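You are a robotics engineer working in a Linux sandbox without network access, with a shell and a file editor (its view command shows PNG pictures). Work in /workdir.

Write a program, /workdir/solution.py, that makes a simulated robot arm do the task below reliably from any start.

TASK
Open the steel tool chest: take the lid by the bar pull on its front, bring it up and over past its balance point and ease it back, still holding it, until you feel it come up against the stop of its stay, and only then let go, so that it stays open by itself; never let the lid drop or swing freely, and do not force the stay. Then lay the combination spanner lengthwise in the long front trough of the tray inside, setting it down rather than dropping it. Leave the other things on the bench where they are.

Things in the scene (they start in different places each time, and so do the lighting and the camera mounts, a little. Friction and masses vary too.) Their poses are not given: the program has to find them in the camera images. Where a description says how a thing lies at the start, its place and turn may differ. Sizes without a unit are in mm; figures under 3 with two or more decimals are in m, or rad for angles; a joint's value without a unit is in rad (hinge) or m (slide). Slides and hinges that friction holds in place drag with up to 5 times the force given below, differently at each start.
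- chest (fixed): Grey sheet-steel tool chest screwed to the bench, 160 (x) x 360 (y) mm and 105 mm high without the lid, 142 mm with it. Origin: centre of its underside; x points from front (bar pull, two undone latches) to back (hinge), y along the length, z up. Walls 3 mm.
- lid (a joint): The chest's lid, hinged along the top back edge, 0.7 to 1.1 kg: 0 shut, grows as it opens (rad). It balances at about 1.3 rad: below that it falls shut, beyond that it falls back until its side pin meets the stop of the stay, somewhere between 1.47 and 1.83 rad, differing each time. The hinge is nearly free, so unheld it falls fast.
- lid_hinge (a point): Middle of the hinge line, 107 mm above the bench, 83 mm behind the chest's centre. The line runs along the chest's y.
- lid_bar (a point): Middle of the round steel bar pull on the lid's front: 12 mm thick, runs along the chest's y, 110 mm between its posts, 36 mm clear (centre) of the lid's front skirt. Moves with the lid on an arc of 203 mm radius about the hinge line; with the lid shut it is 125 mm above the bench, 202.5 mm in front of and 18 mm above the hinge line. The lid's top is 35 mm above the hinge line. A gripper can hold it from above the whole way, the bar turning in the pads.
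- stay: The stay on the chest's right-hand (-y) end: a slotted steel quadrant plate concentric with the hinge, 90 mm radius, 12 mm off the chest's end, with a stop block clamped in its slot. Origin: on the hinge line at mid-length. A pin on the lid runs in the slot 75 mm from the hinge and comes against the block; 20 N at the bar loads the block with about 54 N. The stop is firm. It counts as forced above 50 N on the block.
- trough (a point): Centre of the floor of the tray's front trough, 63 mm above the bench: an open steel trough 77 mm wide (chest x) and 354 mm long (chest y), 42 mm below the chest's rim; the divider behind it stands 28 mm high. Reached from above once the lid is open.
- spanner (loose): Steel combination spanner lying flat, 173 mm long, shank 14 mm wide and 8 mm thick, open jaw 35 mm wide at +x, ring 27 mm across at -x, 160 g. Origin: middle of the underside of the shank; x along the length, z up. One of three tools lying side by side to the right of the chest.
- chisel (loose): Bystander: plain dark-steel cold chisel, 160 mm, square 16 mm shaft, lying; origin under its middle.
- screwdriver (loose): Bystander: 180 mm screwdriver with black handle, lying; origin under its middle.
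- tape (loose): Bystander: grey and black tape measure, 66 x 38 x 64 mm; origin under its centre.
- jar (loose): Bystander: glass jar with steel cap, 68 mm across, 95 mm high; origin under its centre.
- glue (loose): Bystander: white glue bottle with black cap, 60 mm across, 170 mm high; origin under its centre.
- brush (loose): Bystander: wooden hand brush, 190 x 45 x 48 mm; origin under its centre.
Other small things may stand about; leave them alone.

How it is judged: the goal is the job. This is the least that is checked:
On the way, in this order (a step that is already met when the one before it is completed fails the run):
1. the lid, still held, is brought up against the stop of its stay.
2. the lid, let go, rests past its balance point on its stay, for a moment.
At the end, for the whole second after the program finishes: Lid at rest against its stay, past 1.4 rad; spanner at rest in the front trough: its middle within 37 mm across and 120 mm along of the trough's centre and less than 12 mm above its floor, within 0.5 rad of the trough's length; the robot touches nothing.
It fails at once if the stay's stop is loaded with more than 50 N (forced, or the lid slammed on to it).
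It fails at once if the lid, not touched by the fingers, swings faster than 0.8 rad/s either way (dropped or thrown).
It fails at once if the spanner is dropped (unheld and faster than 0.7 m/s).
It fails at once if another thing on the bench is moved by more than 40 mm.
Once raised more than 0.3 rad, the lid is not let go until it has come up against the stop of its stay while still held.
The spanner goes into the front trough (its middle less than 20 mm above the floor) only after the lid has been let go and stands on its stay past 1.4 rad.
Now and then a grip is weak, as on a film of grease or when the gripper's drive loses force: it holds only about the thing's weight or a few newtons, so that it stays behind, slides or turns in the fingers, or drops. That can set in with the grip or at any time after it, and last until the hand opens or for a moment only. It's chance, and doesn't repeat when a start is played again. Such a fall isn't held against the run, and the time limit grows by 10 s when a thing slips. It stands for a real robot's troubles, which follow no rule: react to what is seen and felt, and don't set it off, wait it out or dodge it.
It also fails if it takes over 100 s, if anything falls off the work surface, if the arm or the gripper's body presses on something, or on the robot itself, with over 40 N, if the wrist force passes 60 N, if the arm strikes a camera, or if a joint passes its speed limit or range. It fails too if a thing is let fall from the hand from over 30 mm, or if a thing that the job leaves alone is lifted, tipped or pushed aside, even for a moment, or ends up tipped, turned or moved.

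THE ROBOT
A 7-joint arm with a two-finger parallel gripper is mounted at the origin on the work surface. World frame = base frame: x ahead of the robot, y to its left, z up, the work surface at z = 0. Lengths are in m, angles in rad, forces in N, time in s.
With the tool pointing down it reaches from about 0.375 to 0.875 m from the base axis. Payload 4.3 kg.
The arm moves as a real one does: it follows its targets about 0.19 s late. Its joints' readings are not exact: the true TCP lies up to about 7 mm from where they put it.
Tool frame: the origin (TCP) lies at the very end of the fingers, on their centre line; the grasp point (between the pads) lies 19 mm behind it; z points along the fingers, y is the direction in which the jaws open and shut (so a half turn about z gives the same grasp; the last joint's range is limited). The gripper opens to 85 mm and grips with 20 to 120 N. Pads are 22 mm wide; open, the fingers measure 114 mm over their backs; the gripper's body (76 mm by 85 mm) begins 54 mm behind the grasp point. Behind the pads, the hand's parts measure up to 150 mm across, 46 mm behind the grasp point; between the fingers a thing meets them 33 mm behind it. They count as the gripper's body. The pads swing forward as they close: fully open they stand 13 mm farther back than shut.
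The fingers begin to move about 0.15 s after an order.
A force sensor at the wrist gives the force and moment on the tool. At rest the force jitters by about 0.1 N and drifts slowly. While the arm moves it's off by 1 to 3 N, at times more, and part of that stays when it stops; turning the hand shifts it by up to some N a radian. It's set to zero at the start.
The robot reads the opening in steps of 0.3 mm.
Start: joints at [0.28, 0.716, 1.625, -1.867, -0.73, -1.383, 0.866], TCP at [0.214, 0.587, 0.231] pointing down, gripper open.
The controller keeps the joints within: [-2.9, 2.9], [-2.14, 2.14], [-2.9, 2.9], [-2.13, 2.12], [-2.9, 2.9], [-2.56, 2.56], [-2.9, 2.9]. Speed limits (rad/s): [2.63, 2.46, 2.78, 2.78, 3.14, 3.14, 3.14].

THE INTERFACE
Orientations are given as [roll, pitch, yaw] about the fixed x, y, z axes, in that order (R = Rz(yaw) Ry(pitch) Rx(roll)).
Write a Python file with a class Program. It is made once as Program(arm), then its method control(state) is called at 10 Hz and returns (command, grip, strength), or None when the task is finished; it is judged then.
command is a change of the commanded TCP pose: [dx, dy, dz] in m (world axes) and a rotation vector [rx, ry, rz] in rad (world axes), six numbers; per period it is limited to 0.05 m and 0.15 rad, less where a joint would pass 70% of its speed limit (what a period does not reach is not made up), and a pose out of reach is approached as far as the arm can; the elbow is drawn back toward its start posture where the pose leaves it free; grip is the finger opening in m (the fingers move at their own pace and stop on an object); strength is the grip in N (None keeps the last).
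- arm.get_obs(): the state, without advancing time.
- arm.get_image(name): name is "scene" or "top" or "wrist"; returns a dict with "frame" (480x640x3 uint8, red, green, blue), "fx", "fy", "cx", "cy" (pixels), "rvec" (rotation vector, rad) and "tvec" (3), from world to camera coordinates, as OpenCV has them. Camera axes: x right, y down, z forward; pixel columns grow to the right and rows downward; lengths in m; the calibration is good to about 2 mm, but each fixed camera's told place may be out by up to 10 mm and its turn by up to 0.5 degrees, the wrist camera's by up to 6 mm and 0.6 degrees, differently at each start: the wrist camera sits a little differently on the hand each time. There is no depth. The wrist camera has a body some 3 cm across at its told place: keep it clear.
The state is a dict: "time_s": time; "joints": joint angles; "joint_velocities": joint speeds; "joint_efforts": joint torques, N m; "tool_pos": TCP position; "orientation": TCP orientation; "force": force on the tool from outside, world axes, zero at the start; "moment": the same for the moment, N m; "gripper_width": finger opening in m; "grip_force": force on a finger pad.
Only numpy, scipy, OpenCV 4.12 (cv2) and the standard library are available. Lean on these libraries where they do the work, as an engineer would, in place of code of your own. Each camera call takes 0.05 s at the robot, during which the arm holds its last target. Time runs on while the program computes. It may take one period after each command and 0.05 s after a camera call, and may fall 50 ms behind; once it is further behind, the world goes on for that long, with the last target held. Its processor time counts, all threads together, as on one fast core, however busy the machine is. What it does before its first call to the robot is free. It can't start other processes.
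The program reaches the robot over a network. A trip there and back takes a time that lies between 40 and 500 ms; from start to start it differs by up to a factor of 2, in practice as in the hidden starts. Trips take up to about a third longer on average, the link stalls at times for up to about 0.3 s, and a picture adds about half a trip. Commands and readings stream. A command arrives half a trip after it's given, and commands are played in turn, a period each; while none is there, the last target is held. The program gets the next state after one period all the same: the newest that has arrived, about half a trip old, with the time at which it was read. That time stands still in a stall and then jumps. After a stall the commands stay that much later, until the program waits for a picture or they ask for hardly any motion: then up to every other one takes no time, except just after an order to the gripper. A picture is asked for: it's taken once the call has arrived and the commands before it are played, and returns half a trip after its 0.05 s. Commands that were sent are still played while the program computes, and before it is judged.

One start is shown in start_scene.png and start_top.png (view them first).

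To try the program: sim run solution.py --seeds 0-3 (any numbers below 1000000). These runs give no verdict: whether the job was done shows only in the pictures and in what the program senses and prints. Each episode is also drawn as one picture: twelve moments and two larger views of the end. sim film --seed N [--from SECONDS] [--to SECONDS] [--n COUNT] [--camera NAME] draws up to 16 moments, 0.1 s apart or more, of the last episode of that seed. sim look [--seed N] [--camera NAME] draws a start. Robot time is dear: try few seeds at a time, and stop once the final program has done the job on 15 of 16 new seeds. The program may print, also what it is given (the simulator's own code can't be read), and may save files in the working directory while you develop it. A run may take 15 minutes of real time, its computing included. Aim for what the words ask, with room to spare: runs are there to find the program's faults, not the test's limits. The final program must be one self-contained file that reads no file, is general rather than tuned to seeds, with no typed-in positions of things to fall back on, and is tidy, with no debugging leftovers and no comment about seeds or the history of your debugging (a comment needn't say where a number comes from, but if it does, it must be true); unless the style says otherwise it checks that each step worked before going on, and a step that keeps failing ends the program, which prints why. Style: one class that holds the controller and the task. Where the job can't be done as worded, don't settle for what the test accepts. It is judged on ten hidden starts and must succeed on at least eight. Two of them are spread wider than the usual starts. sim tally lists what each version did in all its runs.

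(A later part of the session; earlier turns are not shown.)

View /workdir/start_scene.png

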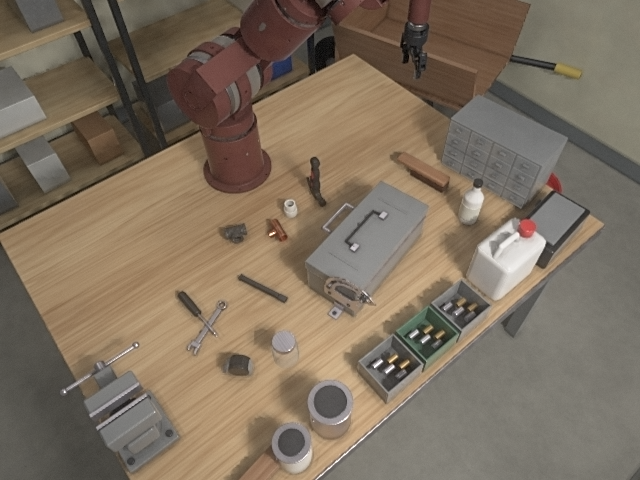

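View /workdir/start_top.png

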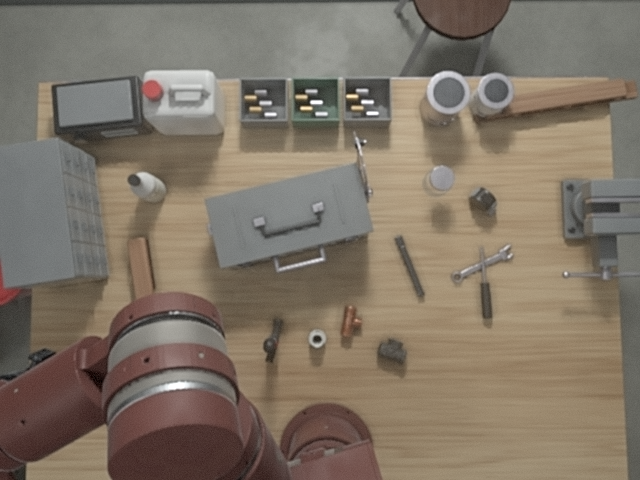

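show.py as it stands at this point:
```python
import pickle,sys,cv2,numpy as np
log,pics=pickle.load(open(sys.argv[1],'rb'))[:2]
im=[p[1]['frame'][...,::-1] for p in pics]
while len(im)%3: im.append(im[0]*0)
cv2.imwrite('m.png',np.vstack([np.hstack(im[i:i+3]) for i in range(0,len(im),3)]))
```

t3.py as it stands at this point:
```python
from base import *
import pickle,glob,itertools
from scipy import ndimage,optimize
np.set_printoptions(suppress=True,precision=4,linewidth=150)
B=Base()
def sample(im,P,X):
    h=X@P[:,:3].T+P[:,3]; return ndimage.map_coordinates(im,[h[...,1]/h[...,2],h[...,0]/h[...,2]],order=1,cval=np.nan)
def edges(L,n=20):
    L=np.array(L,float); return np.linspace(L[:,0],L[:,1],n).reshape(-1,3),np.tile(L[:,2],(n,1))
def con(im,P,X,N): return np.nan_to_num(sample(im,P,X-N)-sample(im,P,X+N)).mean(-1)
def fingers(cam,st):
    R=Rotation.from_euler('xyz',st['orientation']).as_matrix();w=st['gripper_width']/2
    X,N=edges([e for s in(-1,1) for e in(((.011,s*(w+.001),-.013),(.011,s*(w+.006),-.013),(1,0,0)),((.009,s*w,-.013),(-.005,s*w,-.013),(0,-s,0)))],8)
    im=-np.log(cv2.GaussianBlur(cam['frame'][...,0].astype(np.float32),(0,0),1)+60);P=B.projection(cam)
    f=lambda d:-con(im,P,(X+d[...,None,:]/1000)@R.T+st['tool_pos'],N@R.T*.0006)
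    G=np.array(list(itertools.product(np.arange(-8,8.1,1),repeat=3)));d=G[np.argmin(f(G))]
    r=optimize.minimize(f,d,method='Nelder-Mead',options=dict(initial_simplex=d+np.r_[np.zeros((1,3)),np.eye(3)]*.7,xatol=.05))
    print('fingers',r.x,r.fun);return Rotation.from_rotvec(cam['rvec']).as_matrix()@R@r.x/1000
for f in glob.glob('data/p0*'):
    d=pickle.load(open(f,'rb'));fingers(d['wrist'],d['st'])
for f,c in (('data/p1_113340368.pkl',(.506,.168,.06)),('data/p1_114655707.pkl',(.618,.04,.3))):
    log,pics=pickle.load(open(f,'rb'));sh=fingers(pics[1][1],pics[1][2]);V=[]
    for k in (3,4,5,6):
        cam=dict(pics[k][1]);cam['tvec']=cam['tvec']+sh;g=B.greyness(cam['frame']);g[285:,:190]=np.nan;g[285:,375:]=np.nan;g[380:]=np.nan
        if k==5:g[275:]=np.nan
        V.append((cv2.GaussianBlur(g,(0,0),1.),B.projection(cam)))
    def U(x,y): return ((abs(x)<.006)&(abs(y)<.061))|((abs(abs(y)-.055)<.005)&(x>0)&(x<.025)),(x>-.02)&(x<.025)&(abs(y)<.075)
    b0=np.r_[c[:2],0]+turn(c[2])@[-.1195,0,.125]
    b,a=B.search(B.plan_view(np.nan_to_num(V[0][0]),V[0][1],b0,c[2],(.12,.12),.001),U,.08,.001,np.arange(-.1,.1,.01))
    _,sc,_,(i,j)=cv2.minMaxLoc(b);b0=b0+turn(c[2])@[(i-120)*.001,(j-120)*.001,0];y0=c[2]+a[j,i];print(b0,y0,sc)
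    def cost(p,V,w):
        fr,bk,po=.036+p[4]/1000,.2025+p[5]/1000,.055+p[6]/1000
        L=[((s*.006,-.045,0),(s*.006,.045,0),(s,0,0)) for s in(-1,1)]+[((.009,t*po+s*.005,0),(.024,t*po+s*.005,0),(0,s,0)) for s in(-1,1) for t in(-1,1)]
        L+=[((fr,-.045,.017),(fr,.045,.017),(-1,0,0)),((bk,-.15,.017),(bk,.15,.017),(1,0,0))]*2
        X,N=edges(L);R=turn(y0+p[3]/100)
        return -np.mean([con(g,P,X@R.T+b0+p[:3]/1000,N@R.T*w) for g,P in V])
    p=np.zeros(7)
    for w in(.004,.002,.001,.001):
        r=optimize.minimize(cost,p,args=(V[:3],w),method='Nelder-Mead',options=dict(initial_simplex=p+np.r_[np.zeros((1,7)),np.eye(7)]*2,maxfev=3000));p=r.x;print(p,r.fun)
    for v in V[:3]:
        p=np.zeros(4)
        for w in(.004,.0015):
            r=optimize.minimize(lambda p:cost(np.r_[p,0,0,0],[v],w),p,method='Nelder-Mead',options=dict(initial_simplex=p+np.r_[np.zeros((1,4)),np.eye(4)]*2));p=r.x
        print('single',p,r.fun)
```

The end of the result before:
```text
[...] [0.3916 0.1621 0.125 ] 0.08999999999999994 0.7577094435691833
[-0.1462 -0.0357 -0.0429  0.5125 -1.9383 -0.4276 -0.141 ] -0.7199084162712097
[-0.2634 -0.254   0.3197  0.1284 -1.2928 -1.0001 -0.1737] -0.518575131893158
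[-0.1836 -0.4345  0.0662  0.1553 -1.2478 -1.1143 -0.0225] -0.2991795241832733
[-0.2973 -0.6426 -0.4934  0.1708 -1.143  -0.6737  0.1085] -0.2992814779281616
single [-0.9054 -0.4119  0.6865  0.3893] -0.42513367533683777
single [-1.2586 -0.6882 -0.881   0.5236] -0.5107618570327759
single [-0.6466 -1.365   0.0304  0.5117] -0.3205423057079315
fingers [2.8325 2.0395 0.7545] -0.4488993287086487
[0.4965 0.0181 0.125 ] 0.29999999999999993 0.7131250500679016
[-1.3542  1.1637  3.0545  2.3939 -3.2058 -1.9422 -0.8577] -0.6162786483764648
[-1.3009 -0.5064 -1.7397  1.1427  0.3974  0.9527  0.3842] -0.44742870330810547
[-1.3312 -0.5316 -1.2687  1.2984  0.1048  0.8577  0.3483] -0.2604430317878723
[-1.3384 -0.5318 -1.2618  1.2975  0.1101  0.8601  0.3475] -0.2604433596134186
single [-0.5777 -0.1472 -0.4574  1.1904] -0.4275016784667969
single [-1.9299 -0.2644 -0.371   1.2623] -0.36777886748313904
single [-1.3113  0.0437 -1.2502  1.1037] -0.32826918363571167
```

```bash
cd /workdir; cat > solution.py <<'E'
"""Open the tool chest as far as its stay, then lay the spanner in the front trough."""
import itertools

import cv2
import numpy as np
from scipy import ndimage, optimize
from scipy.spatial.transform import Rotation

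PERIOD = 0.1
UP = np.array([0.0, 0.0, 1.0])
HINGE = np.array([0.083, 0.0, 0.107])
BAR = HINGE + [-0.2025, 0.0, 0.018]
TROUGH = np.array([-0.0385, 0.0, 0.063])


class Program:
    def __init__(self, arm):
        cv2.setNumThreads(1)
        self.arm = arm
        self.state = arm.get_obs()
        self.opening, self.strength = 0.085, 20.0
        self.camera_shift = np.zeros(3)
        self.pose = np.r_[self.state["tool_pos"], self.state["orientation"][2], 0.0]
        self.target = self.tool()
        self.steps = self.task()

    def control(self, state):
        self.state = state
        try:
            return next(self.steps), self.opening, self.strength
        except StopIteration:
            print("Done.")
        except RuntimeError as error:
            print(f"Giving up: {error}")
        return None

    # ---- geometry
    @staticmethod
    def turn(yaw):
        return Rotation.from_euler("z", yaw).as_matrix()

    @staticmethod
    def attitude(yaw, pitch=0.0):
        return Rotation.from_euler("xyz", [np.pi, pitch, yaw])

    def tool(self):
        return np.array(self.state["tool_pos"]), Rotation.from_euler("xyz", self.state["orientation"])

    def from_chest(self, point):
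        return self.chest + np.asarray(point) @ self.turn(self.chest_yaw).T

    def to_chest(self, point):
        return (point - self.chest) @ self.turn(self.chest_yaw)

    # ---- motion
    def aim(self, pose):
        """The command that takes the target to pose = (x, y, z, yaw, pitch); a short pose keeps the rest."""
        self.pose = np.r_[pose, self.pose[len(pose):]]
        pos, rot = self.target
        self.target = self.pose[:3], self.attitude(*self.pose[3:])
        return np.r_[self.target[0] - pos, (self.target[1] * rot.inv()).as_rotvec()]

    def wait(self, seconds):
        for _ in range(round(seconds / PERIOD)):
            yield np.zeros(6)

    def glide(self, *poses, speed=0.25):
        """Follow a smoothed path through the poses."""
        path = [self.pose]
        for pose in poses:
            goal = np.r_[pose, path[-1][len(pose):]]
            change = goal - path[-1]
            seconds = max(np.linalg.norm(change[:3]) / speed, np.linalg.norm(change[3:]) / 1.1, PERIOD)
            path.extend(np.linspace(path[-1], goal, int(np.ceil(seconds / PERIOD)) + 1)[1:])
        padded = np.pad(path, ((2, 3), (0, 0)), mode="edge")
        for i in range(len(padded) - 3):
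            yield self.aim(padded[i:i + 4].mean(axis=0))

    def settle(self):
        """Wait until the arm stands at its target, making up what the controller cut short."""
        for _ in range(4):
            start = self.state["time_s"]
            for _ in range(30):
                yield np.zeros(6)
                pos, rot = self.tool()
                error = np.r_[self.target[0] - pos, (self.target[1] * rot.inv()).as_rotvec()]
                if np.linalg.norm(error[:3]) < 0.002 and np.linalg.norm(error[3:]) < 0.008:
                    return
                if self.state["time_s"] - start > self.lag + 0.5:
                    break
            count = 3 + int(max(np.linalg.norm(error[:3]) / 0.008, np.linalg.norm(error[3:]) / 0.05))
            for _ in range(count):
                yield error / count
        raise RuntimeError("the arm does not reach its target")

    def move(self, *poses, speed=0.25):
        yield from self.glide(*poses, speed=speed)
        yield from self.settle()

    # ---- vision
    def picture(self, name):
        """A camera's frame and its 3 x 4 projection matrix."""
        cam = self.arm.get_image(name)
        lens = np.array([[cam["fx"], 0, cam["cx"]], [0, cam["fy"], cam["cy"]], [0, 0, 1]])
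        rot = Rotation.from_rotvec(np.ravel(cam["rvec"]))
        shift = (rot * self.tool()[1]).apply(self.camera_shift) if name == "wrist" else 0
        return cam["frame"], lens @ np.c_[rot.as_matrix(), np.ravel(cam["tvec"]) + shift]

    @staticmethod
    def greyness(frame):
        """0 on the wooden bench, in light or shade, up to 1 on steel and grey paint."""
        red, _, blue = cv2.split(frame.astype(np.float32))
        warmth = (red - blue) / (red + blue + 1)
        return np.clip(1 - warmth / np.median(warmth[warmth > 0.1]), 0, 1)

    def plan_view(self, image, camera, centre, yaw, radius, step):
        """The image as it falls on the level plane through centre: columns along yaw, step metres a pixel."""
        n = round(radius / step)
        axes = self.turn(yaw)[:, :2] * step
        plane = np.r_[np.c_[axes, centre - axes @ [n, n]], [[0, 0, 1]]]
        return cv2.warpPerspective(image, camera @ plane, (2 * n + 1,) * 2,
                                   flags=cv2.INTER_LINEAR | cv2.WARP_INVERSE_MAP)

    def match(self, image, camera, shape, size, centre, yaw, reach, turns, step):
        """Place, yaw and contrast of a flat shape's best match within reach of centre."""
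        view = self.plan_view(image, camera, centre, yaw, reach + size, step)
        n = round(size / step)
        fine = np.arange(-3 * n - 1, 3 * n + 2) * step / 3
        body, zone = (cv2.resize(np.float32(mask), (2 * n + 1,) * 2, interpolation=cv2.INTER_AREA)
                      for mask in shape(*np.meshgrid(fine, fine)))
        kernel = body / body.sum() - (zone - body) / (zone - body).sum()
        found = []
        for angle in turns:
            turned = cv2.warpAffine(kernel, cv2.getRotationMatrix2D((n, n), -np.degrees(angle), 1), kernel.shape)
            response = cv2.matchTemplate(view, turned, cv2.TM_CCORR)
            _, score, _, pixel = cv2.minMaxLoc(response)
            found.append((score, angle, pixel))
        score, angle, pixel = max(found)
        offset = (np.array(pixel) - len(response) // 2) * step
        return centre + self.turn(yaw)[:, :2] @ offset, yaw + angle, score

    @staticmethod
    def sample(image, camera, points):
        u, v, w = np.moveaxis(points @ camera[:, :3].T + camera[:, 3], -1, 0)
        return ndimage.map_coordinates(image, [v / w, u / w], order=1, cval=np.nan)

    def contrast(self, image, camera, points, outward):
        """Mean step in the image across the outline through the points."""
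        step = self.sample(image, camera, points - outward) - self.sample(image, camera, points + outward)
        return np.nan_to_num(step).mean(axis=-1)

    @staticmethod
    def outline(edges, count):
        """Points and outward normals along edges given as (start, end, normal)."""
        start, end, normal = np.moveaxis(np.array(edges, float), 1, 0)
        return np.linspace(start, end, count).reshape(-1, 3), np.tile(normal, (count, 1))

    @staticmethod
    def climb(score, start, steps):
        simplex = np.vstack([start, start + np.diag(steps)])
        result = optimize.minimize(lambda p: -score(p), start, method="Nelder-Mead",
                                   options={"initial_simplex": simplex, "maxfev": 200})
        return result.x, -result.fun

    @staticmethod
    def bar_shape(x, y):
        body = (abs(x) < 0.006) & (abs(y) < 0.061) | (abs(abs(y) - 0.055) < 0.005) & (x > 0) & (x < 0.025)
        return body, (x > -0.02) & (x < 0.025) & (abs(y) < 0.075)

    def chest_shape(self, x, y):
        bar, round_bar = self.bar_shape(x - BAR[0], y)
        return bar | (abs(x) < 0.083) & (abs(y) < 0.183), round_bar | (abs(x) < 0.11) & (abs(y) < 0.21)

    @staticmethod
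    def spanner_shape(x, y):
        ring = abs(np.hypot(x + 0.072, y) - 0.011) < 0.0027
        shank = (abs(x) < 0.06) & (abs(y) < 0.007)
        head = (abs(x - 0.059) < 0.006) & (abs(y) < 0.013)
        prongs = (x > 0.064) & (x < 0.082 + 0.2 * y) & (abs(abs(y - 0.15 * (x - 0.074)) - 0.012) < 0.0037)
        return ring | shank | head | prongs, (abs(x) < 0.098) & (abs(y) < 0.024)

    def calibrate_wrist(self):
        """Find the error in the wrist camera's told place from where it sees the open fingertips."""
        frame, camera = self.picture("wrist")
        dark = -np.log(cv2.GaussianBlur(np.float32(frame[..., 0]), (0, 0), 1) + 60)
        edges = []
        for side in (-1, 1):
            y = side * self.state["gripper_width"] / 2
            edges += [((0.011, y + side * 0.001, -0.013), (0.011, y + side * 0.006, -0.013), (1, 0, 0)),
                      ((0.009, y, -0.013), (-0.005, y, -0.013), (0, -side, 0))]
        pos, rot = self.tool()
        points, normals = (rot.apply(part) for part in self.outline(edges, 8))

        def score(shift):
            return self.contrast(dark, camera, pos + points + shift[..., None, :], normals * 0.0006)

        grid = rot.apply(list(itertools.product(np.linspace(-0.008, 0.008, 17), repeat=3)))
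        shift, quality = self.climb(score, grid[np.argmax(score(grid))], [0.0007] * 3)
        if quality > 0.2:
            self.camera_shift = rot.inv().apply(shift)

    def find_chest(self, frame, camera):
        top, self.chest_yaw, score = self.match(self.greyness(frame), camera, self.chest_shape, 0.24,
                                                np.array([0.6, 0, 0.142]), 0, 0.45, np.arange(-1, 1, 0.04), 0.005)
        self.chest = top * [1, 1, 0]
        return score > 0.5

    def find_bar(self):
        """Refine the chest's pose, height included, from the shut lid's and the bar's outlines."""
        frame, camera = self.picture("wrist")
        grey = cv2.GaussianBlur(self.greyness(frame), (0, 0), 1)
        bar, yaw, score = self.match(grey, camera, self.bar_shape, 0.08, self.from_chest(BAR), self.chest_yaw,
                                     0.035, np.arange(-0.1, 0.1, 0.01), 0.001)
        edges = [((0.006 * s, -0.045, 0), (0.006 * s, 0.045, 0), (s, 0, 0)) for s in (-1, 1)]
        edges += [((0.009, y + 0.005 * s, 0), (0.024, y + 0.005 * s, 0), (0, s, 0))
                  for s in (-1, 1) for y in (-0.055, 0.055)]
        edges += [((0.036, -0.03, 0.017), (0.036, 0.045, 0.017), (-1, 0, 0)),
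                  ((0.2025, -0.03, 0.017), (0.2025, 0.14, 0.017), (1, 0, 0))] * 2
        points, normals = self.outline(edges, 20)
        fit = np.r_[bar, yaw]
        for width in (0.004, 0.0015):
            def sharpness(p):
                turn = self.turn(p[3]).T
                return self.contrast(grey, camera, p[:3] + points @ turn, normals @ turn * width)
            fit, _ = self.climb(sharpness, fit, [0.002, 0.002, 0.002, 0.02])
        if score < 0.4 or np.linalg.norm(fit[:3] - bar) > 0.015:
            return False
        self.chest, self.chest_yaw = fit[:3] - self.turn(fit[3]) @ BAR, fit[3]
        return True

    def bar_at(self, angle):
        """The bar's place with the lid at this angle, and its radial and opening directions."""
        arm = Rotation.from_euler("y", angle).apply(BAR - HINGE)
        radial = arm / np.linalg.norm(arm)
        turn = self.turn(self.chest_yaw)
        return self.from_chest(HINGE + arm), turn @ radial, turn @ np.cross([0, 1, 0], radial)

    def task(self):
        self.lag = 0.6
        top = self.picture("top")
        self.calibrate_wrist()
        print(self.find_chest(*top), self.chest, self.chest_yaw, self.camera_shift)
        p = self.pose[:3].copy(); p[:2] *= 0.44 / np.hypot(*p[:2])
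        yield from self.glide(p, speed=0.08)
        above = self.from_chest(BAR + [0.01, -0.02, 0.115])
        yield from self.move([*self.turn(-0.4) @ p + UP * .03], [*above, self.chest_yaw + np.pi / 2])
        print(self.find_bar(), self.chest, self.chest_yaw)
        self.opening = 0.028
        bar = self.from_chest(BAR)
        yield from self.move([*bar + UP * 0.03, self.chest_yaw + np.pi / 2], speed=0.12)
        yield from self.move(bar - UP * 0.021, speed=0.05)
        zero = self.state['force'].copy()
        self.opening, self.strength = 0, 40
        yield from self.wait(1.5)
        self.picture('wrist')
        give = np.zeros(3); angle = 0; rate = 0; hist = []
        while angle < 1.9:
            place, radial, along = self.bar_at(angle)
            f = self.state['force'] - zero
            self.note('lid', angle, f @ radial, f @ along, f @ np.cross(radial, along), *give * 1000)
            side = f - along * (f @ along)
            give += np.clip(side - np.clip(side, -5, 5), -20, 20) * 0.0002 * PERIOD
            hist.append(f @ along)
            if angle > 1.42 and hist[-1] < max(hist[-15:]) - 4: break
            rate = min(rate + 0.02, 0.2, max(0.02, (1.42 - angle) * 1.5))
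            angle += rate * PERIOD
            yield self.aim(place - UP * 0.021 + give)
        for _ in range(15):
            yield np.zeros(6)
            f = self.state['force'] - zero
            self.note('lid', angle, f @ radial, f @ along, f @ np.cross(radial, along), *give * 1000)
        self.picture('wrist')
        while angle > 1.4 and f @ along < -3:
            angle -= .001
            yield self.aim(self.bar_at(angle)[0] - UP * 0.021 + give)
            f = self.state['force'] - zero
            self.note('lid', angle, f @ radial, f @ along, f @ np.cross(radial, along), *give * 1000)
        self.opening = 0.04
        yield from self.wait(1)
        yield from self.move(self.pose[:3] + UP * .06, speed=.08)
        self.picture('wrist'); self.picture('scene')
        yield from self.move(self.from_chest([0, 0, .35]), self.from_chest([-.03, 0, .22]), speed=.08)
        self.picture('wrist')
        self.opening = 0.014
        yield from self.move(self.from_chest(TROUGH + UP * .008), speed=.08)
        zero = self.state['force'].copy()
        while (self.state['force'] - zero)[2] < 4:
            yield self.aim(self.pose[:3] - UP * .0003)
            self.note('touch', self.to_chest(self.pose[:3])[2], self.to_chest(self.state['tool_pos'])[2], *self.state['force'] - zero)
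        for _ in range(10):
            yield np.zeros(6)
            self.note('touch', self.to_chest(self.pose[:3])[2], self.to_chest(self.state['tool_pos'])[2], *self.state['force'] - zero)
E
cat > devtail.txt <<'E'

import pickle
_P = Program
np.set_printoptions(suppress=True, precision=4, linewidth=170)
class Program(_P):
    def __init__(s, arm):
        s.log = []; s.pics = []; s.notes = []
        super().__init__(arm)
    def note(s, k, *v): s.notes.append((k, s.state['time_s'], s.state['gripper_width'], s.state['grip_force'], *v))
    def picture(s, n):
        r = super().picture(n); s.pics.append((n, dict(frame=r[0], P=r[1]), s.state)); return r
    def control(s, st):
        s.log.append(dict(st, pose=s.pose.copy()))
        try: r = super().control(st)
        except Exception:
            import traceback; print(traceback.format_exc()); r = None
        if r is None:
            pickle.dump((s.log, s.pics, s.notes), open('data/run_SEED.pkl', 'wb'))
        return r
E
cat > go.sh <<'E'
for s in "$@"; do (cat solution.py; sed s/SEED/$s/ devtail.txt) > dev_$s.py; sim run dev_$s.py --seeds $s; rm dev_$s.py; done
E
bash go.sh 4; python3 show.py data/run_4.pkl; python3 -c "
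import pickle,numpy as np
np.set_printoptions(suppress=True, precision=4, linewidth=170)
l,p,n=pickle.load(open('data/run_4.pkl','rb'))
for s in l[:130:3]: print('%.2f'%s['time_s'],s['pose'][:3],(s['tool_pos']-s['pose'][:3]),s['joints'].round(2),s['force'].round(1))
L=[x for x in n if x[0]=='lid']
for x in L[:-70:4]+L[-70:]+[x for x in n if x[0]!='lid']: print(x[0],np.array(x[1:]))
"; python3 -c "import matplotlib"
```

View /workdir/m.png

```text
seed 4: ran (53.29 s, 0.06 s of it while the program computed)
  peaks (forces smoothed over 0.04 s; joint_speed as a share of its limit): {'wrist_N': 44.39, 'joint_speed': 0.46}
  printed:
    True [0.505 0.17  0.   ] 0.08000000000000096 [0.0002 0.0002 0.0031]
    True [ 0.5098  0.174  -0.001 ] 0.09602324150577912
    Done.
seed 4 drawn, picture: /workdir/pics/film_5_4.png
1 run
0.00 [0.2141 0.5869 0.2309] [0. 0. 0.] [ 0.28  0.72  1.62 -1.87 -0.73 -1.38  0.87] [0. 0. 0.]
0.65 [0.2102 0.5761 0.2309] [0.0042 0.0108 0.001 ] [ 0.28  0.71  1.63 -1.87 -0.73 -1.38  0.87] [0.1 0.2 0.1]
0.96 [0.2023 0.5544 0.2309] [0.0062 0.0184 0.0005] [ 0.25  0.69  1.65 -1.91 -0.71 -1.36  0.88] [ 0.3  0.1 -0.7]
1.26 [0.1943 0.5327 0.2309] [0.0073 0.0189 0.0009] [ 0.2   0.65  1.69 -1.98 -0.67 -1.32  0.9 ] [ 0.1  0.2 -0.2]
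1.55 [0.1864 0.511  0.2309] [0.007  0.0197 0.0006] [ 0.15  0.61  1.74 -2.04 -0.63 -1.28  0.91] [-0.  -0.1 -0.3]
1.85 [0.1785 0.4893 0.2309] [0.0058 0.0202 0.0002] [ 0.09  0.55  1.78 -2.1  -0.58 -1.22  0.9 ] [ 1.   0.3 -0.2]
2.16 [0.1706 0.4676 0.2309] [ 0.0095  0.0159 -0.0013] [ 0.17  0.33  1.53 -2.12 -0.38 -1.05  0.68] [-0.   0.1  0.1]
2.45 [0.1627 0.4459 0.2309] [0.0092 0.0192 0.0011] [ 0.35  0.21  1.23 -2.12 -0.24 -0.96  0.5 ] [0.1 0.  0.2]
2.76 [0.1548 0.4242 0.2309] [0.0085 0.0193 0.0009] [ 0.55  0.16  0.95 -2.12 -0.17 -0.93  0.38] [-0.2  0.2  0.4]
3.06 [0.1508 0.4133 0.2309] [0.0048 0.0099 0.0011] [ 0.72  0.14  0.72 -2.12 -0.12 -0.91  0.3 ] [ 0.2 -0.2 -0.3]
3.36 [0.1788 0.3962 0.2365] [-0.0244  0.0168 -0.0041] [ 0.79  0.13  0.63 -2.12 -0.1  -0.91  0.26] [0.5 0.2 0.4]
3.66 [0.2347 0.362  0.2478] [-0.0499  0.029  -0.0114] [ 0.74  0.12  0.59 -2.12 -0.08 -0.92  0.14] [-0.5  0.5 -1.1]
3.96 [0.2886 0.3255 0.2575] [-0.0491  0.0314 -0.0105] [ 0.64  0.11  0.53 -2.1  -0.07 -0.95 -0.02] [-0.4 -0.3 -0.7]
4.26 [0.327  0.2718 0.2551] [-0.0432  0.0557  0.0011] [ 0.55  0.11  0.48 -2.07 -0.06 -0.97 -0.16] [ 0.8 -0.5 -0.6]
4.56 [0.3595 0.2116 0.2481] [-0.0515  0.0896  0.0096] [ 0.5   0.11  0.45 -2.06 -0.06 -0.98 -0.32] [-0.1  1.3 -0.9]
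4.85 [0.3893 0.1564 0.2417] [-0.0462  0.0893  0.0123] [ 0.4   0.11  0.38 -2.07 -0.05 -0.96 -0.6 ] [1.  0.2 1.1]
5.16 [0.3974 0.1413 0.24  ] [-0.0221  0.0427  0.007 ] [ 0.29  0.13  0.32 -2.08 -0.05 -0.94 -0.92] [ 0.9 -0.3 -0.3]
5.46 [0.3974 0.1413 0.24  ] [-0.0072  0.0042 -0.0001] [ 0.22  0.14  0.29 -2.08 -0.05 -0.93 -1.1 ] [ 0.7 -1.4 -0.3]
5.75 [0.3974 0.1413 0.24  ] [-0.0016  0.0022  0.0006] [ 0.21  0.15  0.29 -2.07 -0.05 -0.93 -1.12] [ 1.  -0.6 -0. ]
6.30 [0.3972 0.142  0.2373] [ 0.0003 -0.0002  0.0032] [ 0.21  0.15  0.29 -2.07 -0.05 -0.93 -1.13] [ 0.8 -0.7  0.1]
6.60 [0.3954 0.148  0.2131] [ 0.0066 -0.005   0.0239] [ 0.21  0.16  0.28 -2.07 -0.06 -0.91 -1.12] [ 1.1 -0.6  0.5]
6.91 [0.3929 0.1559 0.1809] [ 0.002  -0.0067  0.0265] [ 0.28  0.21  0.24 -2.1  -0.06 -0.84 -1.11] [ 1.2 -0.3  0.1]
7.20 [0.3911 0.1619 0.1567] [ 0.0026 -0.0059  0.0201] [ 0.38  0.28  0.14 -2.11 -0.06 -0.76 -1.1 ] [ 0.8 -0.9 -0.2]
7.51 [0.3909 0.1626 0.154 ] [-0.0002 -0.0004  0.0024] [ 0.44  0.33  0.08 -2.12 -0.04 -0.7  -1.12] [ 0.8 -0.7 -0.3]
7.80 [0.3909 0.1626 0.1506] [0.0007 0.0001 0.0048] [ 0.45  0.33  0.08 -2.12 -0.04 -0.69 -1.12] [ 1.  -0.7 -0.1]
8.11 [0.3909 0.1626 0.1378] [0.0005 0.0002 0.0116] [ 0.46  0.34  0.06 -2.12 -0.03 -0.68 -1.13] [ 0.7 -0.8 -0. ]
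8.41 [0.3909 0.1626 0.1239] [-0.0002  0.0002  0.0119] [ 0.49  0.38  0.03 -2.12 -0.01 -0.65 -1.14] [ 0.3 -0.8 -0. ]
8.71 [0.3909 0.1626 0.11  ] [-0.      0.0003  0.0124] [ 0.51  0.41 -0.01 -2.12  0.01 -0.61 -1.16] [ 0.9 -0.6  0.1]
9.01 [0.3909 0.1626 0.103 ] [-0.0002  0.0001  0.0061] [ 0.53  0.45 -0.03 -2.12  0.03 -0.58 -1.18] [ 0.8 -0.9 -0.2]
9.30 [0.3909 0.1626 0.103 ] [-0.0001  0.0002  0.0008] [ 0.54  0.46 -0.04 -2.12  0.04 -0.56 -1.19] [ 0.9 -0.8  0.1]
9.60 [0.3909 0.1626 0.103 ] [-0.0006  0.0002  0.0006] [ 0.54  0.46 -0.04 -2.12  0.04 -0.56 -1.19] [-17.9  -0.2  31.8]
9.90 [0.3909 0.1626 0.103 ] [-0.0007  0.0002  0.0006] [ 0.54  0.46 -0.04 -2.12  0.04 -0.56 -1.19] [-2.7  3.8 34.3]
10.20 [0.3909 0.1626 0.103 ] [-0.0007  0.0002  0.0006] [ 0.54  0.46 -0.04 -2.12  0.04 -0.56 -1.19] [-2.6  4.  34.3]
10.51 [0.3909 0.1626 0.103 ] [-0.0007  0.0002  0.0006] [ 0.54  0.46 -0.04 -2.12  0.04 -0.56 -1.19] [-2.7  3.9 34.3]
10.97 [0.3908 0.1626 0.103 ] [-0.0007  0.0002  0.0006] [ 0.54  0.46 -0.04 -2.12  0.04 -0.56 -1.19] [-2.6  3.9 34.2]
11.28 [0.391  0.1626 0.1055] [-0.0008  0.0001 -0.0018] [ 0.54  0.46 -0.04 -2.12  0.04 -0.56 -1.19] [-2.7  3.9 34.3]
11.58 [0.3915 0.1627 0.1115] [-0.0014  0.0001 -0.0073] [ 0.54  0.46 -0.04 -2.12  0.04 -0.56 -1.19] [ 7.1  3.3 -5. ]
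11.88 [0.3936 0.1629 0.1212] [-0.003  -0.0001 -0.0112] [ 0.54  0.45 -0.04 -2.12  0.04 -0.58 -1.19] [18.5  2.4 -7.1]
12.18 [0.3971 0.1631 0.1331] [-0.0051 -0.0001 -0.0132] [ 0.54  0.43 -0.05 -2.1   0.04 -0.61 -1.19] [21.2 -7.7 -9.7]
12.47 [0.4013 0.163  0.1448] [-0.0071  0.0002 -0.0136] [ 0.54  0.41 -0.05 -2.09  0.03 -0.64 -1.19] [ 22.  -18.5 -10.8]
12.78 [0.4061 0.1629 0.1563] [-0.0086  0.0004 -0.0135] [ 0.54  0.4  -0.05 -2.07  0.03 -0.68 -1.2 ] [ 7.2 -3.1 -8.3]
13.07 [0.4107 0.1635 0.1676] [-0.0093 -0.0001 -0.0129] [ 0.53  0.38 -0.05 -2.04  0.03 -0.72 -1.2 ] [-12.6  11.7  -1.8]
13.37 [0.4156 0.1644 0.1786] [-0.0102 -0.0007 -0.0132] [ 0.53  0.37 -0.04 -2.02  0.03 -0.76 -1.2 ] [-13.3   9.1  -1.1]
13.68 [0.4212 0.1652 0.1892] [-0.0107 -0.001  -0.0124] [ 0.52  0.36 -0.04 -2.    0.03 -0.79 -1.2 ] [-14.4   4.6   0.8]
lid [10.7083  0.0106 47.0701  0.      5.8558 33.733   4.8025  0.      0.      0.    ]
lid [11.2833  0.0106 47.0699  0.02    6.611  33.5943  4.7413 -0.1133  0.      0.    ]
lid [ 11.675    0.0106  43.3778   0.072  -19.7274  -3.4466   4.1941  -0.2084   0.       0.    ]
lid [ 12.075    0.0106  43.0932   0.15   -22.2138  -4.1149  -6.9368   0.9071   0.0479   0.    ]
lid [ 12.475    0.0106  43.4906   0.23   -21.9107  -4.4069 -19.8723   2.3163  -0.3738  -0.0751]
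lid [12.875   0.0106 43.542   0.31   -5.9632 -6.286   1.7914  3.1793 -0.887  -0.1276]
lid [13.2833  0.0106 43.6722  0.39   10.1248 -6.9023 12.247   2.9312 -0.3946 -0.1276]
lid [13.6833  0.0106 43.4268  0.47   12.6718 -7.2625  6.5967  2.4797 -0.0775 -0.085 ]
lid [14.075   0.0106 43.3845  0.55   15.5248 -6.8391  3.7872  1.9444 -0.0667  0.1171]
lid [14.475   0.0106 43.2683  0.63   18.5162 -7.3728 -0.1234  1.2948 -0.0667  0.539 ]
lid [14.8833  0.0106 43.0582  0.71   18.8658 -7.5027 -2.7745  0.6123 -0.0667  1.1578]
lid [15.2833  0.0106 42.9743  0.79   21.87   -7.2997 -5.9348 -0.0393 -0.1022  1.9447]
lid [15.675   0.0106 42.6509  0.87   21.9831 -7.3771 -7.9657 -0.6674 -0.33    2.9344]
lid [16.0833  0.0106 42.3467  0.95   23.1971 -8.7206 -8.6231 -1.1876 -0.6838  4.0364]
lid [16.475   0.0106 42.0032  1.03   20.9784 -6.3048 -9.4601 -1.5977 -1.025   5.2322]
lid [16.8833  0.0106 39.7486  1.11    2.2522 -3.5466 -9.6237 -1.757  -1.4605  6.2277]
lid [17.2833  0.0106 40.527   1.19   -8.5737 -2.3657 -8.0109 -1.5482 -1.7706  5.2207]
lid [17.6833  0.0106 43.907   1.27   20.105  -5.2504 -8.0455 -1.5482 -1.9932  5.4385]
lid [18.075   0.0106 43.4843  1.3402 11.1031 -4.0614 -8.2994 -1.5482 -2.2642  6.5755]
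lid [18.4667  0.0106 42.7394  1.3783  0.2636 -3.0245 -7.6188 -1.5482 -2.5157  6.713 ]
lid [18.8833  0.0106 43.1749  1.3982  1.4956 -2.9847 -7.5209 -1.5482 -2.7107  6.713 ]
lid [ 19.275    0.0106  40.2496   1.4086 -21.9793  -1.1906  -9.0523  -1.5482  -2.9445   6.5415]
lid [ 19.6833   0.0106  40.8542   1.4166 -22.197   -1.1531 -10.073   -1.5482  -3.2793   5.0031]
lid [ 20.0833   0.0106  44.6279   1.4246  11.547   -2.3026 -10.9517  -1.5482  -3.6961   4.5222]
lid [20.475   0.0106 44.8351  1.4326 13.403  -2.5116 -9.0177 -1.5482 -4.1362  5.2793]
lid [20.8833  0.0106 43.4425  1.4406  0.7162 -2.4295 -5.9849 -1.5482 -4.3645  5.5646]
lid [21.2833  0.0106 43.5386  1.4486  1.5675 -2.7024 -5.3212 -1.5482 -4.4097  5.5646]
lid [21.675   0.0106 43.8601  1.4566  3.8081 -2.5847 -5.6301 -1.5482 -4.4485  5.5646]
lid [22.0833  0.0106 45.3286  1.4646 15.9643 -2.7188 -5.4874 -1.5482 -4.507   5.8141]
lid [22.4833  0.0106 46.2647  1.4726 22.7714 -2.5776 -4.4847 -1.5482 -4.533   6.839 ]
lid [22.875   0.0106 47.0323  1.4806 27.643  -2.3867 -2.6401 -1.5482 -4.533   8.3944]
lid [ 23.2833   0.0106  41.043    1.4886 -24.3389   0.0272   5.3861  -1.5482  -4.533    9.0672]
lid [ 23.675    0.0106  41.1914   1.4966 -21.9818  -0.5046   6.9177  -1.5482  -4.3739   7.4804]
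lid [24.0833  0.0106 43.6666  1.5046  0.9698 -1.561   5.4969 -1.5482 -4.3203  6.9556]
lid [24.475   0.0106 44.3085  1.5126  6.7254 -1.9504  5.5288 -1.5482 -4.3081  7.051 ]
lid [24.875   0.0106 44.0071  1.5206  4.3556 -2.2277  9.1646 -1.5482 -4.1682  7.1309]
lid [25.275   0.0106 43.7127  1.5286  2.7299 -2.1803 15.5712 -1.5482 -3.6673  7.1309]
lid [25.6833  0.0106 43.5227  1.5366  2.5336 -1.8847 18.7013 -1.5482 -2.6331  7.1309]
lid [26.0833  0.0106 43.8549  1.5446  5.4476 -2.0266 12.7885 -1.5482 -1.723   7.1309]
lid [26.475   0.0106 43.9966  1.5526  6.3149 -2.2808  8.8639 -1.5482 -1.23    7.1685]
lid [26.8833  0.0106 43.8509  1.5606  4.8033 -2.3239  6.046  -1.5482 -1.0192  7.2258]
lid [27.275   0.0106 43.328   1.5686 -0.0564 -1.8209  3.3001 -1.5482 -0.9795  7.2258]
lid [ 27.675    0.0106  42.5776   1.5766  -6.5413  -1.6054 -11.3314  -1.5482  -1.187    7.1167]
lid [ 28.0833   0.0106  42.3364   1.5846  -8.5861  -1.7126 -12.1705  -1.5482  -1.7363   6.9228]
lid [ 28.4833   0.0106  42.1305   1.5926  -9.7197  -1.4371 -12.8518  -1.5482  -2.3213   6.6292]
lid [28.8833  0.0106 42.7547  1.6006 -3.4994 -1.7226 -9.6152 -1.5482 -2.8311  6.4967]
lid [29.2667  0.0106 42.8191  1.6086 -2.8594 -1.8687 -7.6538 -1.5482 -3.1299  6.4967]
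lid [29.6833  0.0106 43.1768  1.6166  1.1887 -1.3614 -6.7463 -1.5482 -3.3012  6.4967]
lid [30.075   0.0106 42.7746  1.6246 -2.4198 -1.6598 -5.9983 -1.5482 -3.4119  6.4967]
lid [30.4833  0.0106 43.0805  1.6326  0.5711 -1.6307 -5.4185 -1.5482 -3.467   6.4967]
lid [30.875   0.0106 43.0172  1.6406  0.467  -1.7187 -5.3886 -1.5482 -3.5002  6.4967]
lid [31.2833  0.0106 43.1254  1.6486  1.7856 -1.8045 -5.6175 -1.5482 -3.5361  6.4967]
lid [31.675   0.0106 43.1686  1.6566  1.9823 -1.8808 -5.7195 -1.5482 -3.5801  6.4967]
lid [31.775   0.0106 43.0301  1.6586  0.6873 -1.6996 -5.4448 -1.5482 -3.5934  6.4967]
lid [31.875   0.0106 43.1638  1.6606  1.9395 -1.7214 -5.5685 -1.5482 -3.6015  6.4967]
lid [31.9833  0.0106 43.1523  1.6626  1.6917 -1.7027 -5.4262 -1.5482 -3.6117  6.4967]
lid [32.0833  0.0106 43.153   1.6646  1.8526 -1.882  -5.4417 -1.5482 -3.6192  6.4967]
lid [32.1833  0.0106 43.0393  1.6666  1.1454 -1.6661 -5.3324 -1.5482 -3.6268  6.4967]
lid [32.2833  0.0106 43.256   1.6686  2.9963 -1.8491 -5.4648 -1.5482 -3.6326  6.4967]
lid [32.3667  0.0106 43.1598  1.6706  2.2044 -1.8529 -5.3555 -1.5482 -3.6403  6.4967]
lid [32.475   0.0106 43.2995  1.6726  2.6786 -1.5952 -5.3522 -1.5482 -3.6461  6.4967]
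lid [32.5833  0.0106 43.1037  1.6746  1.0265 -1.5786 -5.1442 -1.5482 -3.6517  6.4967]
lid [32.6833  0.0106 43.1848  1.6766  1.6706 -1.5793 -5.1946 -1.5482 -3.6538  6.4967]
lid [32.7833  0.0106 43.2099  1.6786  2.1424 -1.8208 -5.1474 -1.5482 -3.6566  6.4967]
lid [32.875   0.0106 43.2039  1.6806  1.9924 -1.9246 -5.1378 -1.5482 -3.6582  6.4967]
lid [32.975   0.0106 43.2647  1.6826  2.8978 -1.8659 -5.2688 -1.5482 -3.6598  6.4967]
lid [33.075   0.0106 43.3082  1.6846  3.2837 -1.8287 -5.2065 -1.5482 -3.6635  6.4967]
lid [33.1833  0.0106 43.2232  1.6866  2.5524 -1.8279 -5.1254 -1.5482 -3.6659  6.4967]
lid [33.275   0.0106 43.6428  1.6886  5.6285 -1.6775 -5.1769 -1.5482 -3.667   6.4967]
lid [33.3833  0.0106 43.6066  1.6906  5.2252 -1.586  -5.472  -1.5482 -3.6678  6.5069]
lid [33.4833  0.0106 43.6697  1.6926  5.8827 -1.7914 -4.0417 -1.5482 -3.6747  6.5091]
lid [33.5667  0.0106 43.3455  1.6946  2.3022 -1.1402 -4.4394 -1.5482 -3.6747  6.5242]
lid [33.675   0.0106 43.8854  1.6966  7.104  -1.3282 -4.2525 -1.5482 -3.6747  6.5242]
lid [33.775   0.0106 43.9105  1.6986  7.4741 -1.4296 -4.3283 -1.5482 -3.6747  6.563 ]
lid [33.8417  0.0106 43.8299  1.7006  6.7259 -1.4184 -4.459  -1.5482 -3.6747  6.609 ]
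lid [33.8417  0.0106 43.8299  1.7026  6.723  -1.4318 -4.459  -1.5482 -3.6747  6.6403]
lid [34.075   0.0106 43.7612  1.7046  5.3062 -1.233  -4.3855 -1.5482 -3.6747  6.6715]
lid [34.175   0.0106 43.8149  1.7066  6.0015 -1.3669 -4.7451 -1.5482 -3.6747  6.675 ]
lid [34.275   0.0106 43.7012  1.7086  4.8953 -1.2766 -4.5211 -1.5482 -3.6747  6.692 ]
lid [34.375   0.0106 43.6934  1.7106  4.7478 -1.8162 -4.3775 -1.5482 -3.6747  6.692 ]
lid [34.475   0.0106 43.9005  1.7126  6.0402 -3.831  -4.3431 -1.5482 -3.6747  6.692 ]
lid [34.5833  0.0106 44.0695  1.7146  7.3737 -5.7565 -4.5932 -1.5482 -3.6747  6.7096]
lid [34.675   0.0106 44.2472  1.7146  8.3154 -7.6161 -4.735  -1.5482 -3.6747  6.7531]
lid [34.7833  0.0106 44.4611  1.7146  9.5439 -9.8427 -4.6391 -1.5482 -3.6747  6.7531]
lid [ 34.875    0.0106  44.6364   1.7146  10.6791 -11.6711  -5.1458  -1.5482  -3.6747   6.7531]
lid [ 34.9833   0.0106  44.8118   1.7146  11.866  -13.1433  -5.4904  -1.5482  -3.6747   6.7531]
lid [ 35.0833   0.0106  44.8464   1.7146  12.0883 -13.7355  -5.4035  -1.5482  -3.6747   6.7531]
lid [ 35.1667   0.0106  44.6533   1.7146   9.8731 -13.2365  -4.5396  -1.5482  -3.6747   6.7531]
lid [ 35.275    0.0106  44.9759   1.7146  13.2088 -13.3402  -5.1622  -1.5482  -3.6747   6.7531]
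lid [ 35.3833   0.0106  45.1452   1.7146  14.7826 -13.451   -4.7985  -1.5482  -3.6747   6.7531]
lid [ 35.4833   0.0106  45.294    1.7146  16.1069 -13.5325  -4.8846  -1.5482  -3.6747   6.7531]
lid [ 35.5833   0.0106  45.4548   1.7146  17.5741 -13.5338  -4.7687  -1.5482  -3.6747   6.7531]
lid [ 35.6833   0.0106  45.5996   1.7146  18.8266 -13.4602  -4.768   -1.5482  -3.6747   6.7531]
lid [ 35.775    0.0106  45.1558   1.7146  13.4876 -13.7096  -4.1934  -1.5482  -3.6747   6.7531]
lid [ 35.875    0.0106  45.175    1.7146  14.4293 -14.1759  -3.0622  -1.5482  -3.6747   6.7531]
lid [ 35.9833   0.0106  45.3406   1.7146  16.2309 -14.1439  -3.9804  -1.5482  -3.6747   6.7531]
lid [ 36.075    0.0106  45.3935   1.7146  16.8207 -14.2488  -3.5899  -1.5482  -3.6747   6.7531]
lid [ 36.4      0.0106  45.5545   1.7136  18.0315 -14.2499  -2.2821  -1.5482  -3.6747   6.7531]
lid [ 36.5083   0.0106  45.6117   1.7126  18.3721 -14.245   -1.7714  -1.5482  -3.6747   6.7531]
lid [ 36.6      0.0106  45.5653   1.7116  17.2371 -14.4594  -0.9233  -1.5482  -3.6747   6.7531]
lid [ 36.7083   0.0106  44.9843   1.7106  12.297  -14.6824   1.4043  -1.5482  -3.6747   6.7531]
lid [ 36.8      0.0106  44.9881   1.7096  12.373  -14.6312   1.3784  -1.5482  -3.6747   6.7531]
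lid [ 36.9083   0.0106  44.9885   1.7086  12.3275 -14.6057   1.325   -1.5482  -3.6747   6.7531]
lid [ 37.       0.0106  44.9885   1.7076  12.2846 -14.6569   1.3522  -1.5482  -3.6747   6.7531]
lid [ 37.1      0.0106  44.9886   1.7066  12.3044 -14.6019   1.3996  -1.5482  -3.6747   6.7531]
lid [ 37.2083   0.0106  44.989    1.7056  12.396  -14.6154   1.5477  -1.5482  -3.6747   6.7531]
lid [ 37.2667   0.0106  44.9887   1.7046  12.3722 -14.7061   1.4801  -1.5482  -3.6747   6.7531]
lid [ 37.2667   0.0106  44.9887   1.7036  12.3722 -14.7061   1.4801  -1.5482  -3.6747   6.7531]
lid [ 37.5083   0.0106  44.9887   1.7026  12.3365 -14.6972   1.4619  -1.5482  -3.6747   6.7531]
lid [ 37.6083   0.0106  44.9889   1.7016  12.2824 -14.6956   1.3742  -1.5482  -3.6747   6.7531]
lid [ 37.7083   0.0106  44.9888   1.7006  12.2379 -14.6365   1.4097  -1.5482  -3.6747   6.7531]
lid [ 37.7917   0.0106  44.6386   1.6996   8.441  -14.0024   1.8681  -1.5482  -3.6747   6.7531]
lid [ 37.8917   0.0106  43.6798   1.6986   0.7416 -13.1242   2.7074  -1.5482  -3.6747   6.7531]
lid [ 38.       0.0106  43.2475   1.6976  -2.7417 -11.7665  -2.2819  -1.5482  -3.6747   6.7531]
lid [ 38.1083   0.0106  42.7331   1.6966  -6.8191 -10.7705  -3.578   -1.5482  -3.6747   6.7531]
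lid [ 38.1917   0.0106  43.4978   1.6956   0.3035 -10.0173  -4.0222  -1.5482  -3.6747   6.7531]
lid [38.3     0.0106 43.1795  1.6946 -2.3692 -8.5058 -1.7275 -1.5482 -3.6747  6.7531]
lid [38.4083  0.0106 43.5432  1.6936  1.3996 -6.8803 -2.1296 -1.5482 -3.6747  6.7531]
lid [38.5083  0.0106 43.2812  1.6926 -0.8655 -5.5669 -2.8204 -1.5482 -3.6747  6.7531]
lid [38.6     0.0106 43.4695  1.6916  1.3718 -4.7198 -1.1956 -1.5482 -3.6747  6.7531]
lid [38.7083  0.0106 44.5534  1.6906 11.597  -4.2642 -0.4986 -1.5482 -3.6747  6.7531]
lid [38.8083  0.0106 43.8588  1.6896  5.6383 -2.6141  3.8074 -1.5482 -3.6747  6.7531]
touch [48.3083  0.014   0.      0.0707  0.0719  0.0717 -0.1203 -0.2138]
touch [48.4083  0.014   0.      0.0704  0.0719  0.1168  0.1456 -0.0001]
touch [48.5083  0.014   0.      0.0701  0.0717  0.4102  0.0706 -0.0627]
touch [48.6     0.014   0.      0.0698  0.0712  0.116   0.1923  0.0066]
touch [48.7     0.014   0.      0.0695  0.0706  0.0576 -0.0012  0.0048]
touch [48.8083  0.014   0.      0.0692  0.0701  0.2128  0.1714  0.0867]
touch [48.9     0.014   0.      0.0689  0.0698  0.2344  0.1614  0.0008]
touch [49.      0.014   0.      0.0686  0.0695  0.3611  0.2435  0.0469]
touch [49.1     0.014   0.      0.0683  0.0693  0.2118  0.2776 -0.1407]
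touch [49.2     0.014   0.      0.068   0.069   0.2228  0.1553  0.0649]
touch [49.3083  0.014   0.      0.0677  0.0686  0.1531  0.1175  0.0164]
touch [49.4     0.014   0.      0.0674  0.0684  0.2592  0.2156  0.1703]
touch [49.5083  0.014   0.      0.0671  0.0683  0.3906  0.0927  0.1888]
touch [49.6083  0.014   0.      0.0668  0.068   0.3827  0.0385  0.043 ]
touch [49.7     0.014   0.      0.0665  0.0678  0.3551  0.0611  0.0693]
touch [49.8     0.014   0.      0.0662  0.0674  0.3313  0.2401  0.1834]
touch [49.9     0.014   0.      0.0659  0.0671  0.1048  0.1583  0.1829]
touch [50.      0.014   0.      0.0656  0.0668  0.1903  0.1352  0.1421]
touch [50.1083  0.014   0.      0.0653  0.0665  0.2237  0.0678  0.0416]
touch [50.2083  0.014   0.      0.065   0.0662  0.2693 -0.0074  0.2461]
touch [50.3     0.014   0.      0.0647  0.0659  0.1767  0.1168  0.1284]
touch [50.4     0.014   0.      0.0644  0.0656  0.1153  0.1475 -0.228 ]
touch [50.5     0.014   0.      0.0641  0.0653  0.2236  0.077  -0.0841]
touch [50.6     0.014   0.      0.0638  0.0651  0.1592  0.1606 -0.0201]
touch [50.6917  0.014   0.      0.0635  0.0648  0.1897 -0.0204 -0.1272]
touch [50.8     0.014   0.      0.0632  0.0644  0.0878  0.1659 -0.1295]
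touch [50.9083  0.014  12.6066  0.0629  0.0642 -3.2475  1.5256 25.0417]
touch [51.      0.014  13.3196  0.0629  0.0642 -4.7308  0.7841 26.4744]
touch [51.1083  0.014  18.4247  0.0629  0.0642 -7.1276  1.2853 36.7119]
touch [51.2083  0.014  21.9766  0.0629  0.0642 -8.4541  1.5042 43.7413]
touch [51.3083  0.014  21.7397  0.0629  0.0642 -8.3266  1.4474 43.2636]
touch [51.4     0.014  21.7209  0.0629  0.0642 -8.245   1.4946 43.3209]
touch [51.5     0.014  21.7169  0.0629  0.0642 -8.3024  1.6075 43.2874]
touch [51.6083  0.014  21.7175  0.0629  0.0642 -8.2847  1.6741 43.2669]
touch [51.7     0.014  21.7121  0.0629  0.0642 -8.2579  1.6547 43.2378]
touch [51.8     0.014  21.7123  0.0629  0.0642 -8.1604  1.6012 43.2878]
touch [51.9083  0.014  21.71    0.0629  0.0642 -8.2927  1.5813 43.2189]
Traceback (most recent call last):
  File "<string>", line 1, in <module>
    import matplotlib
ModuleNotFoundError: No module named 'matplotlib'
```

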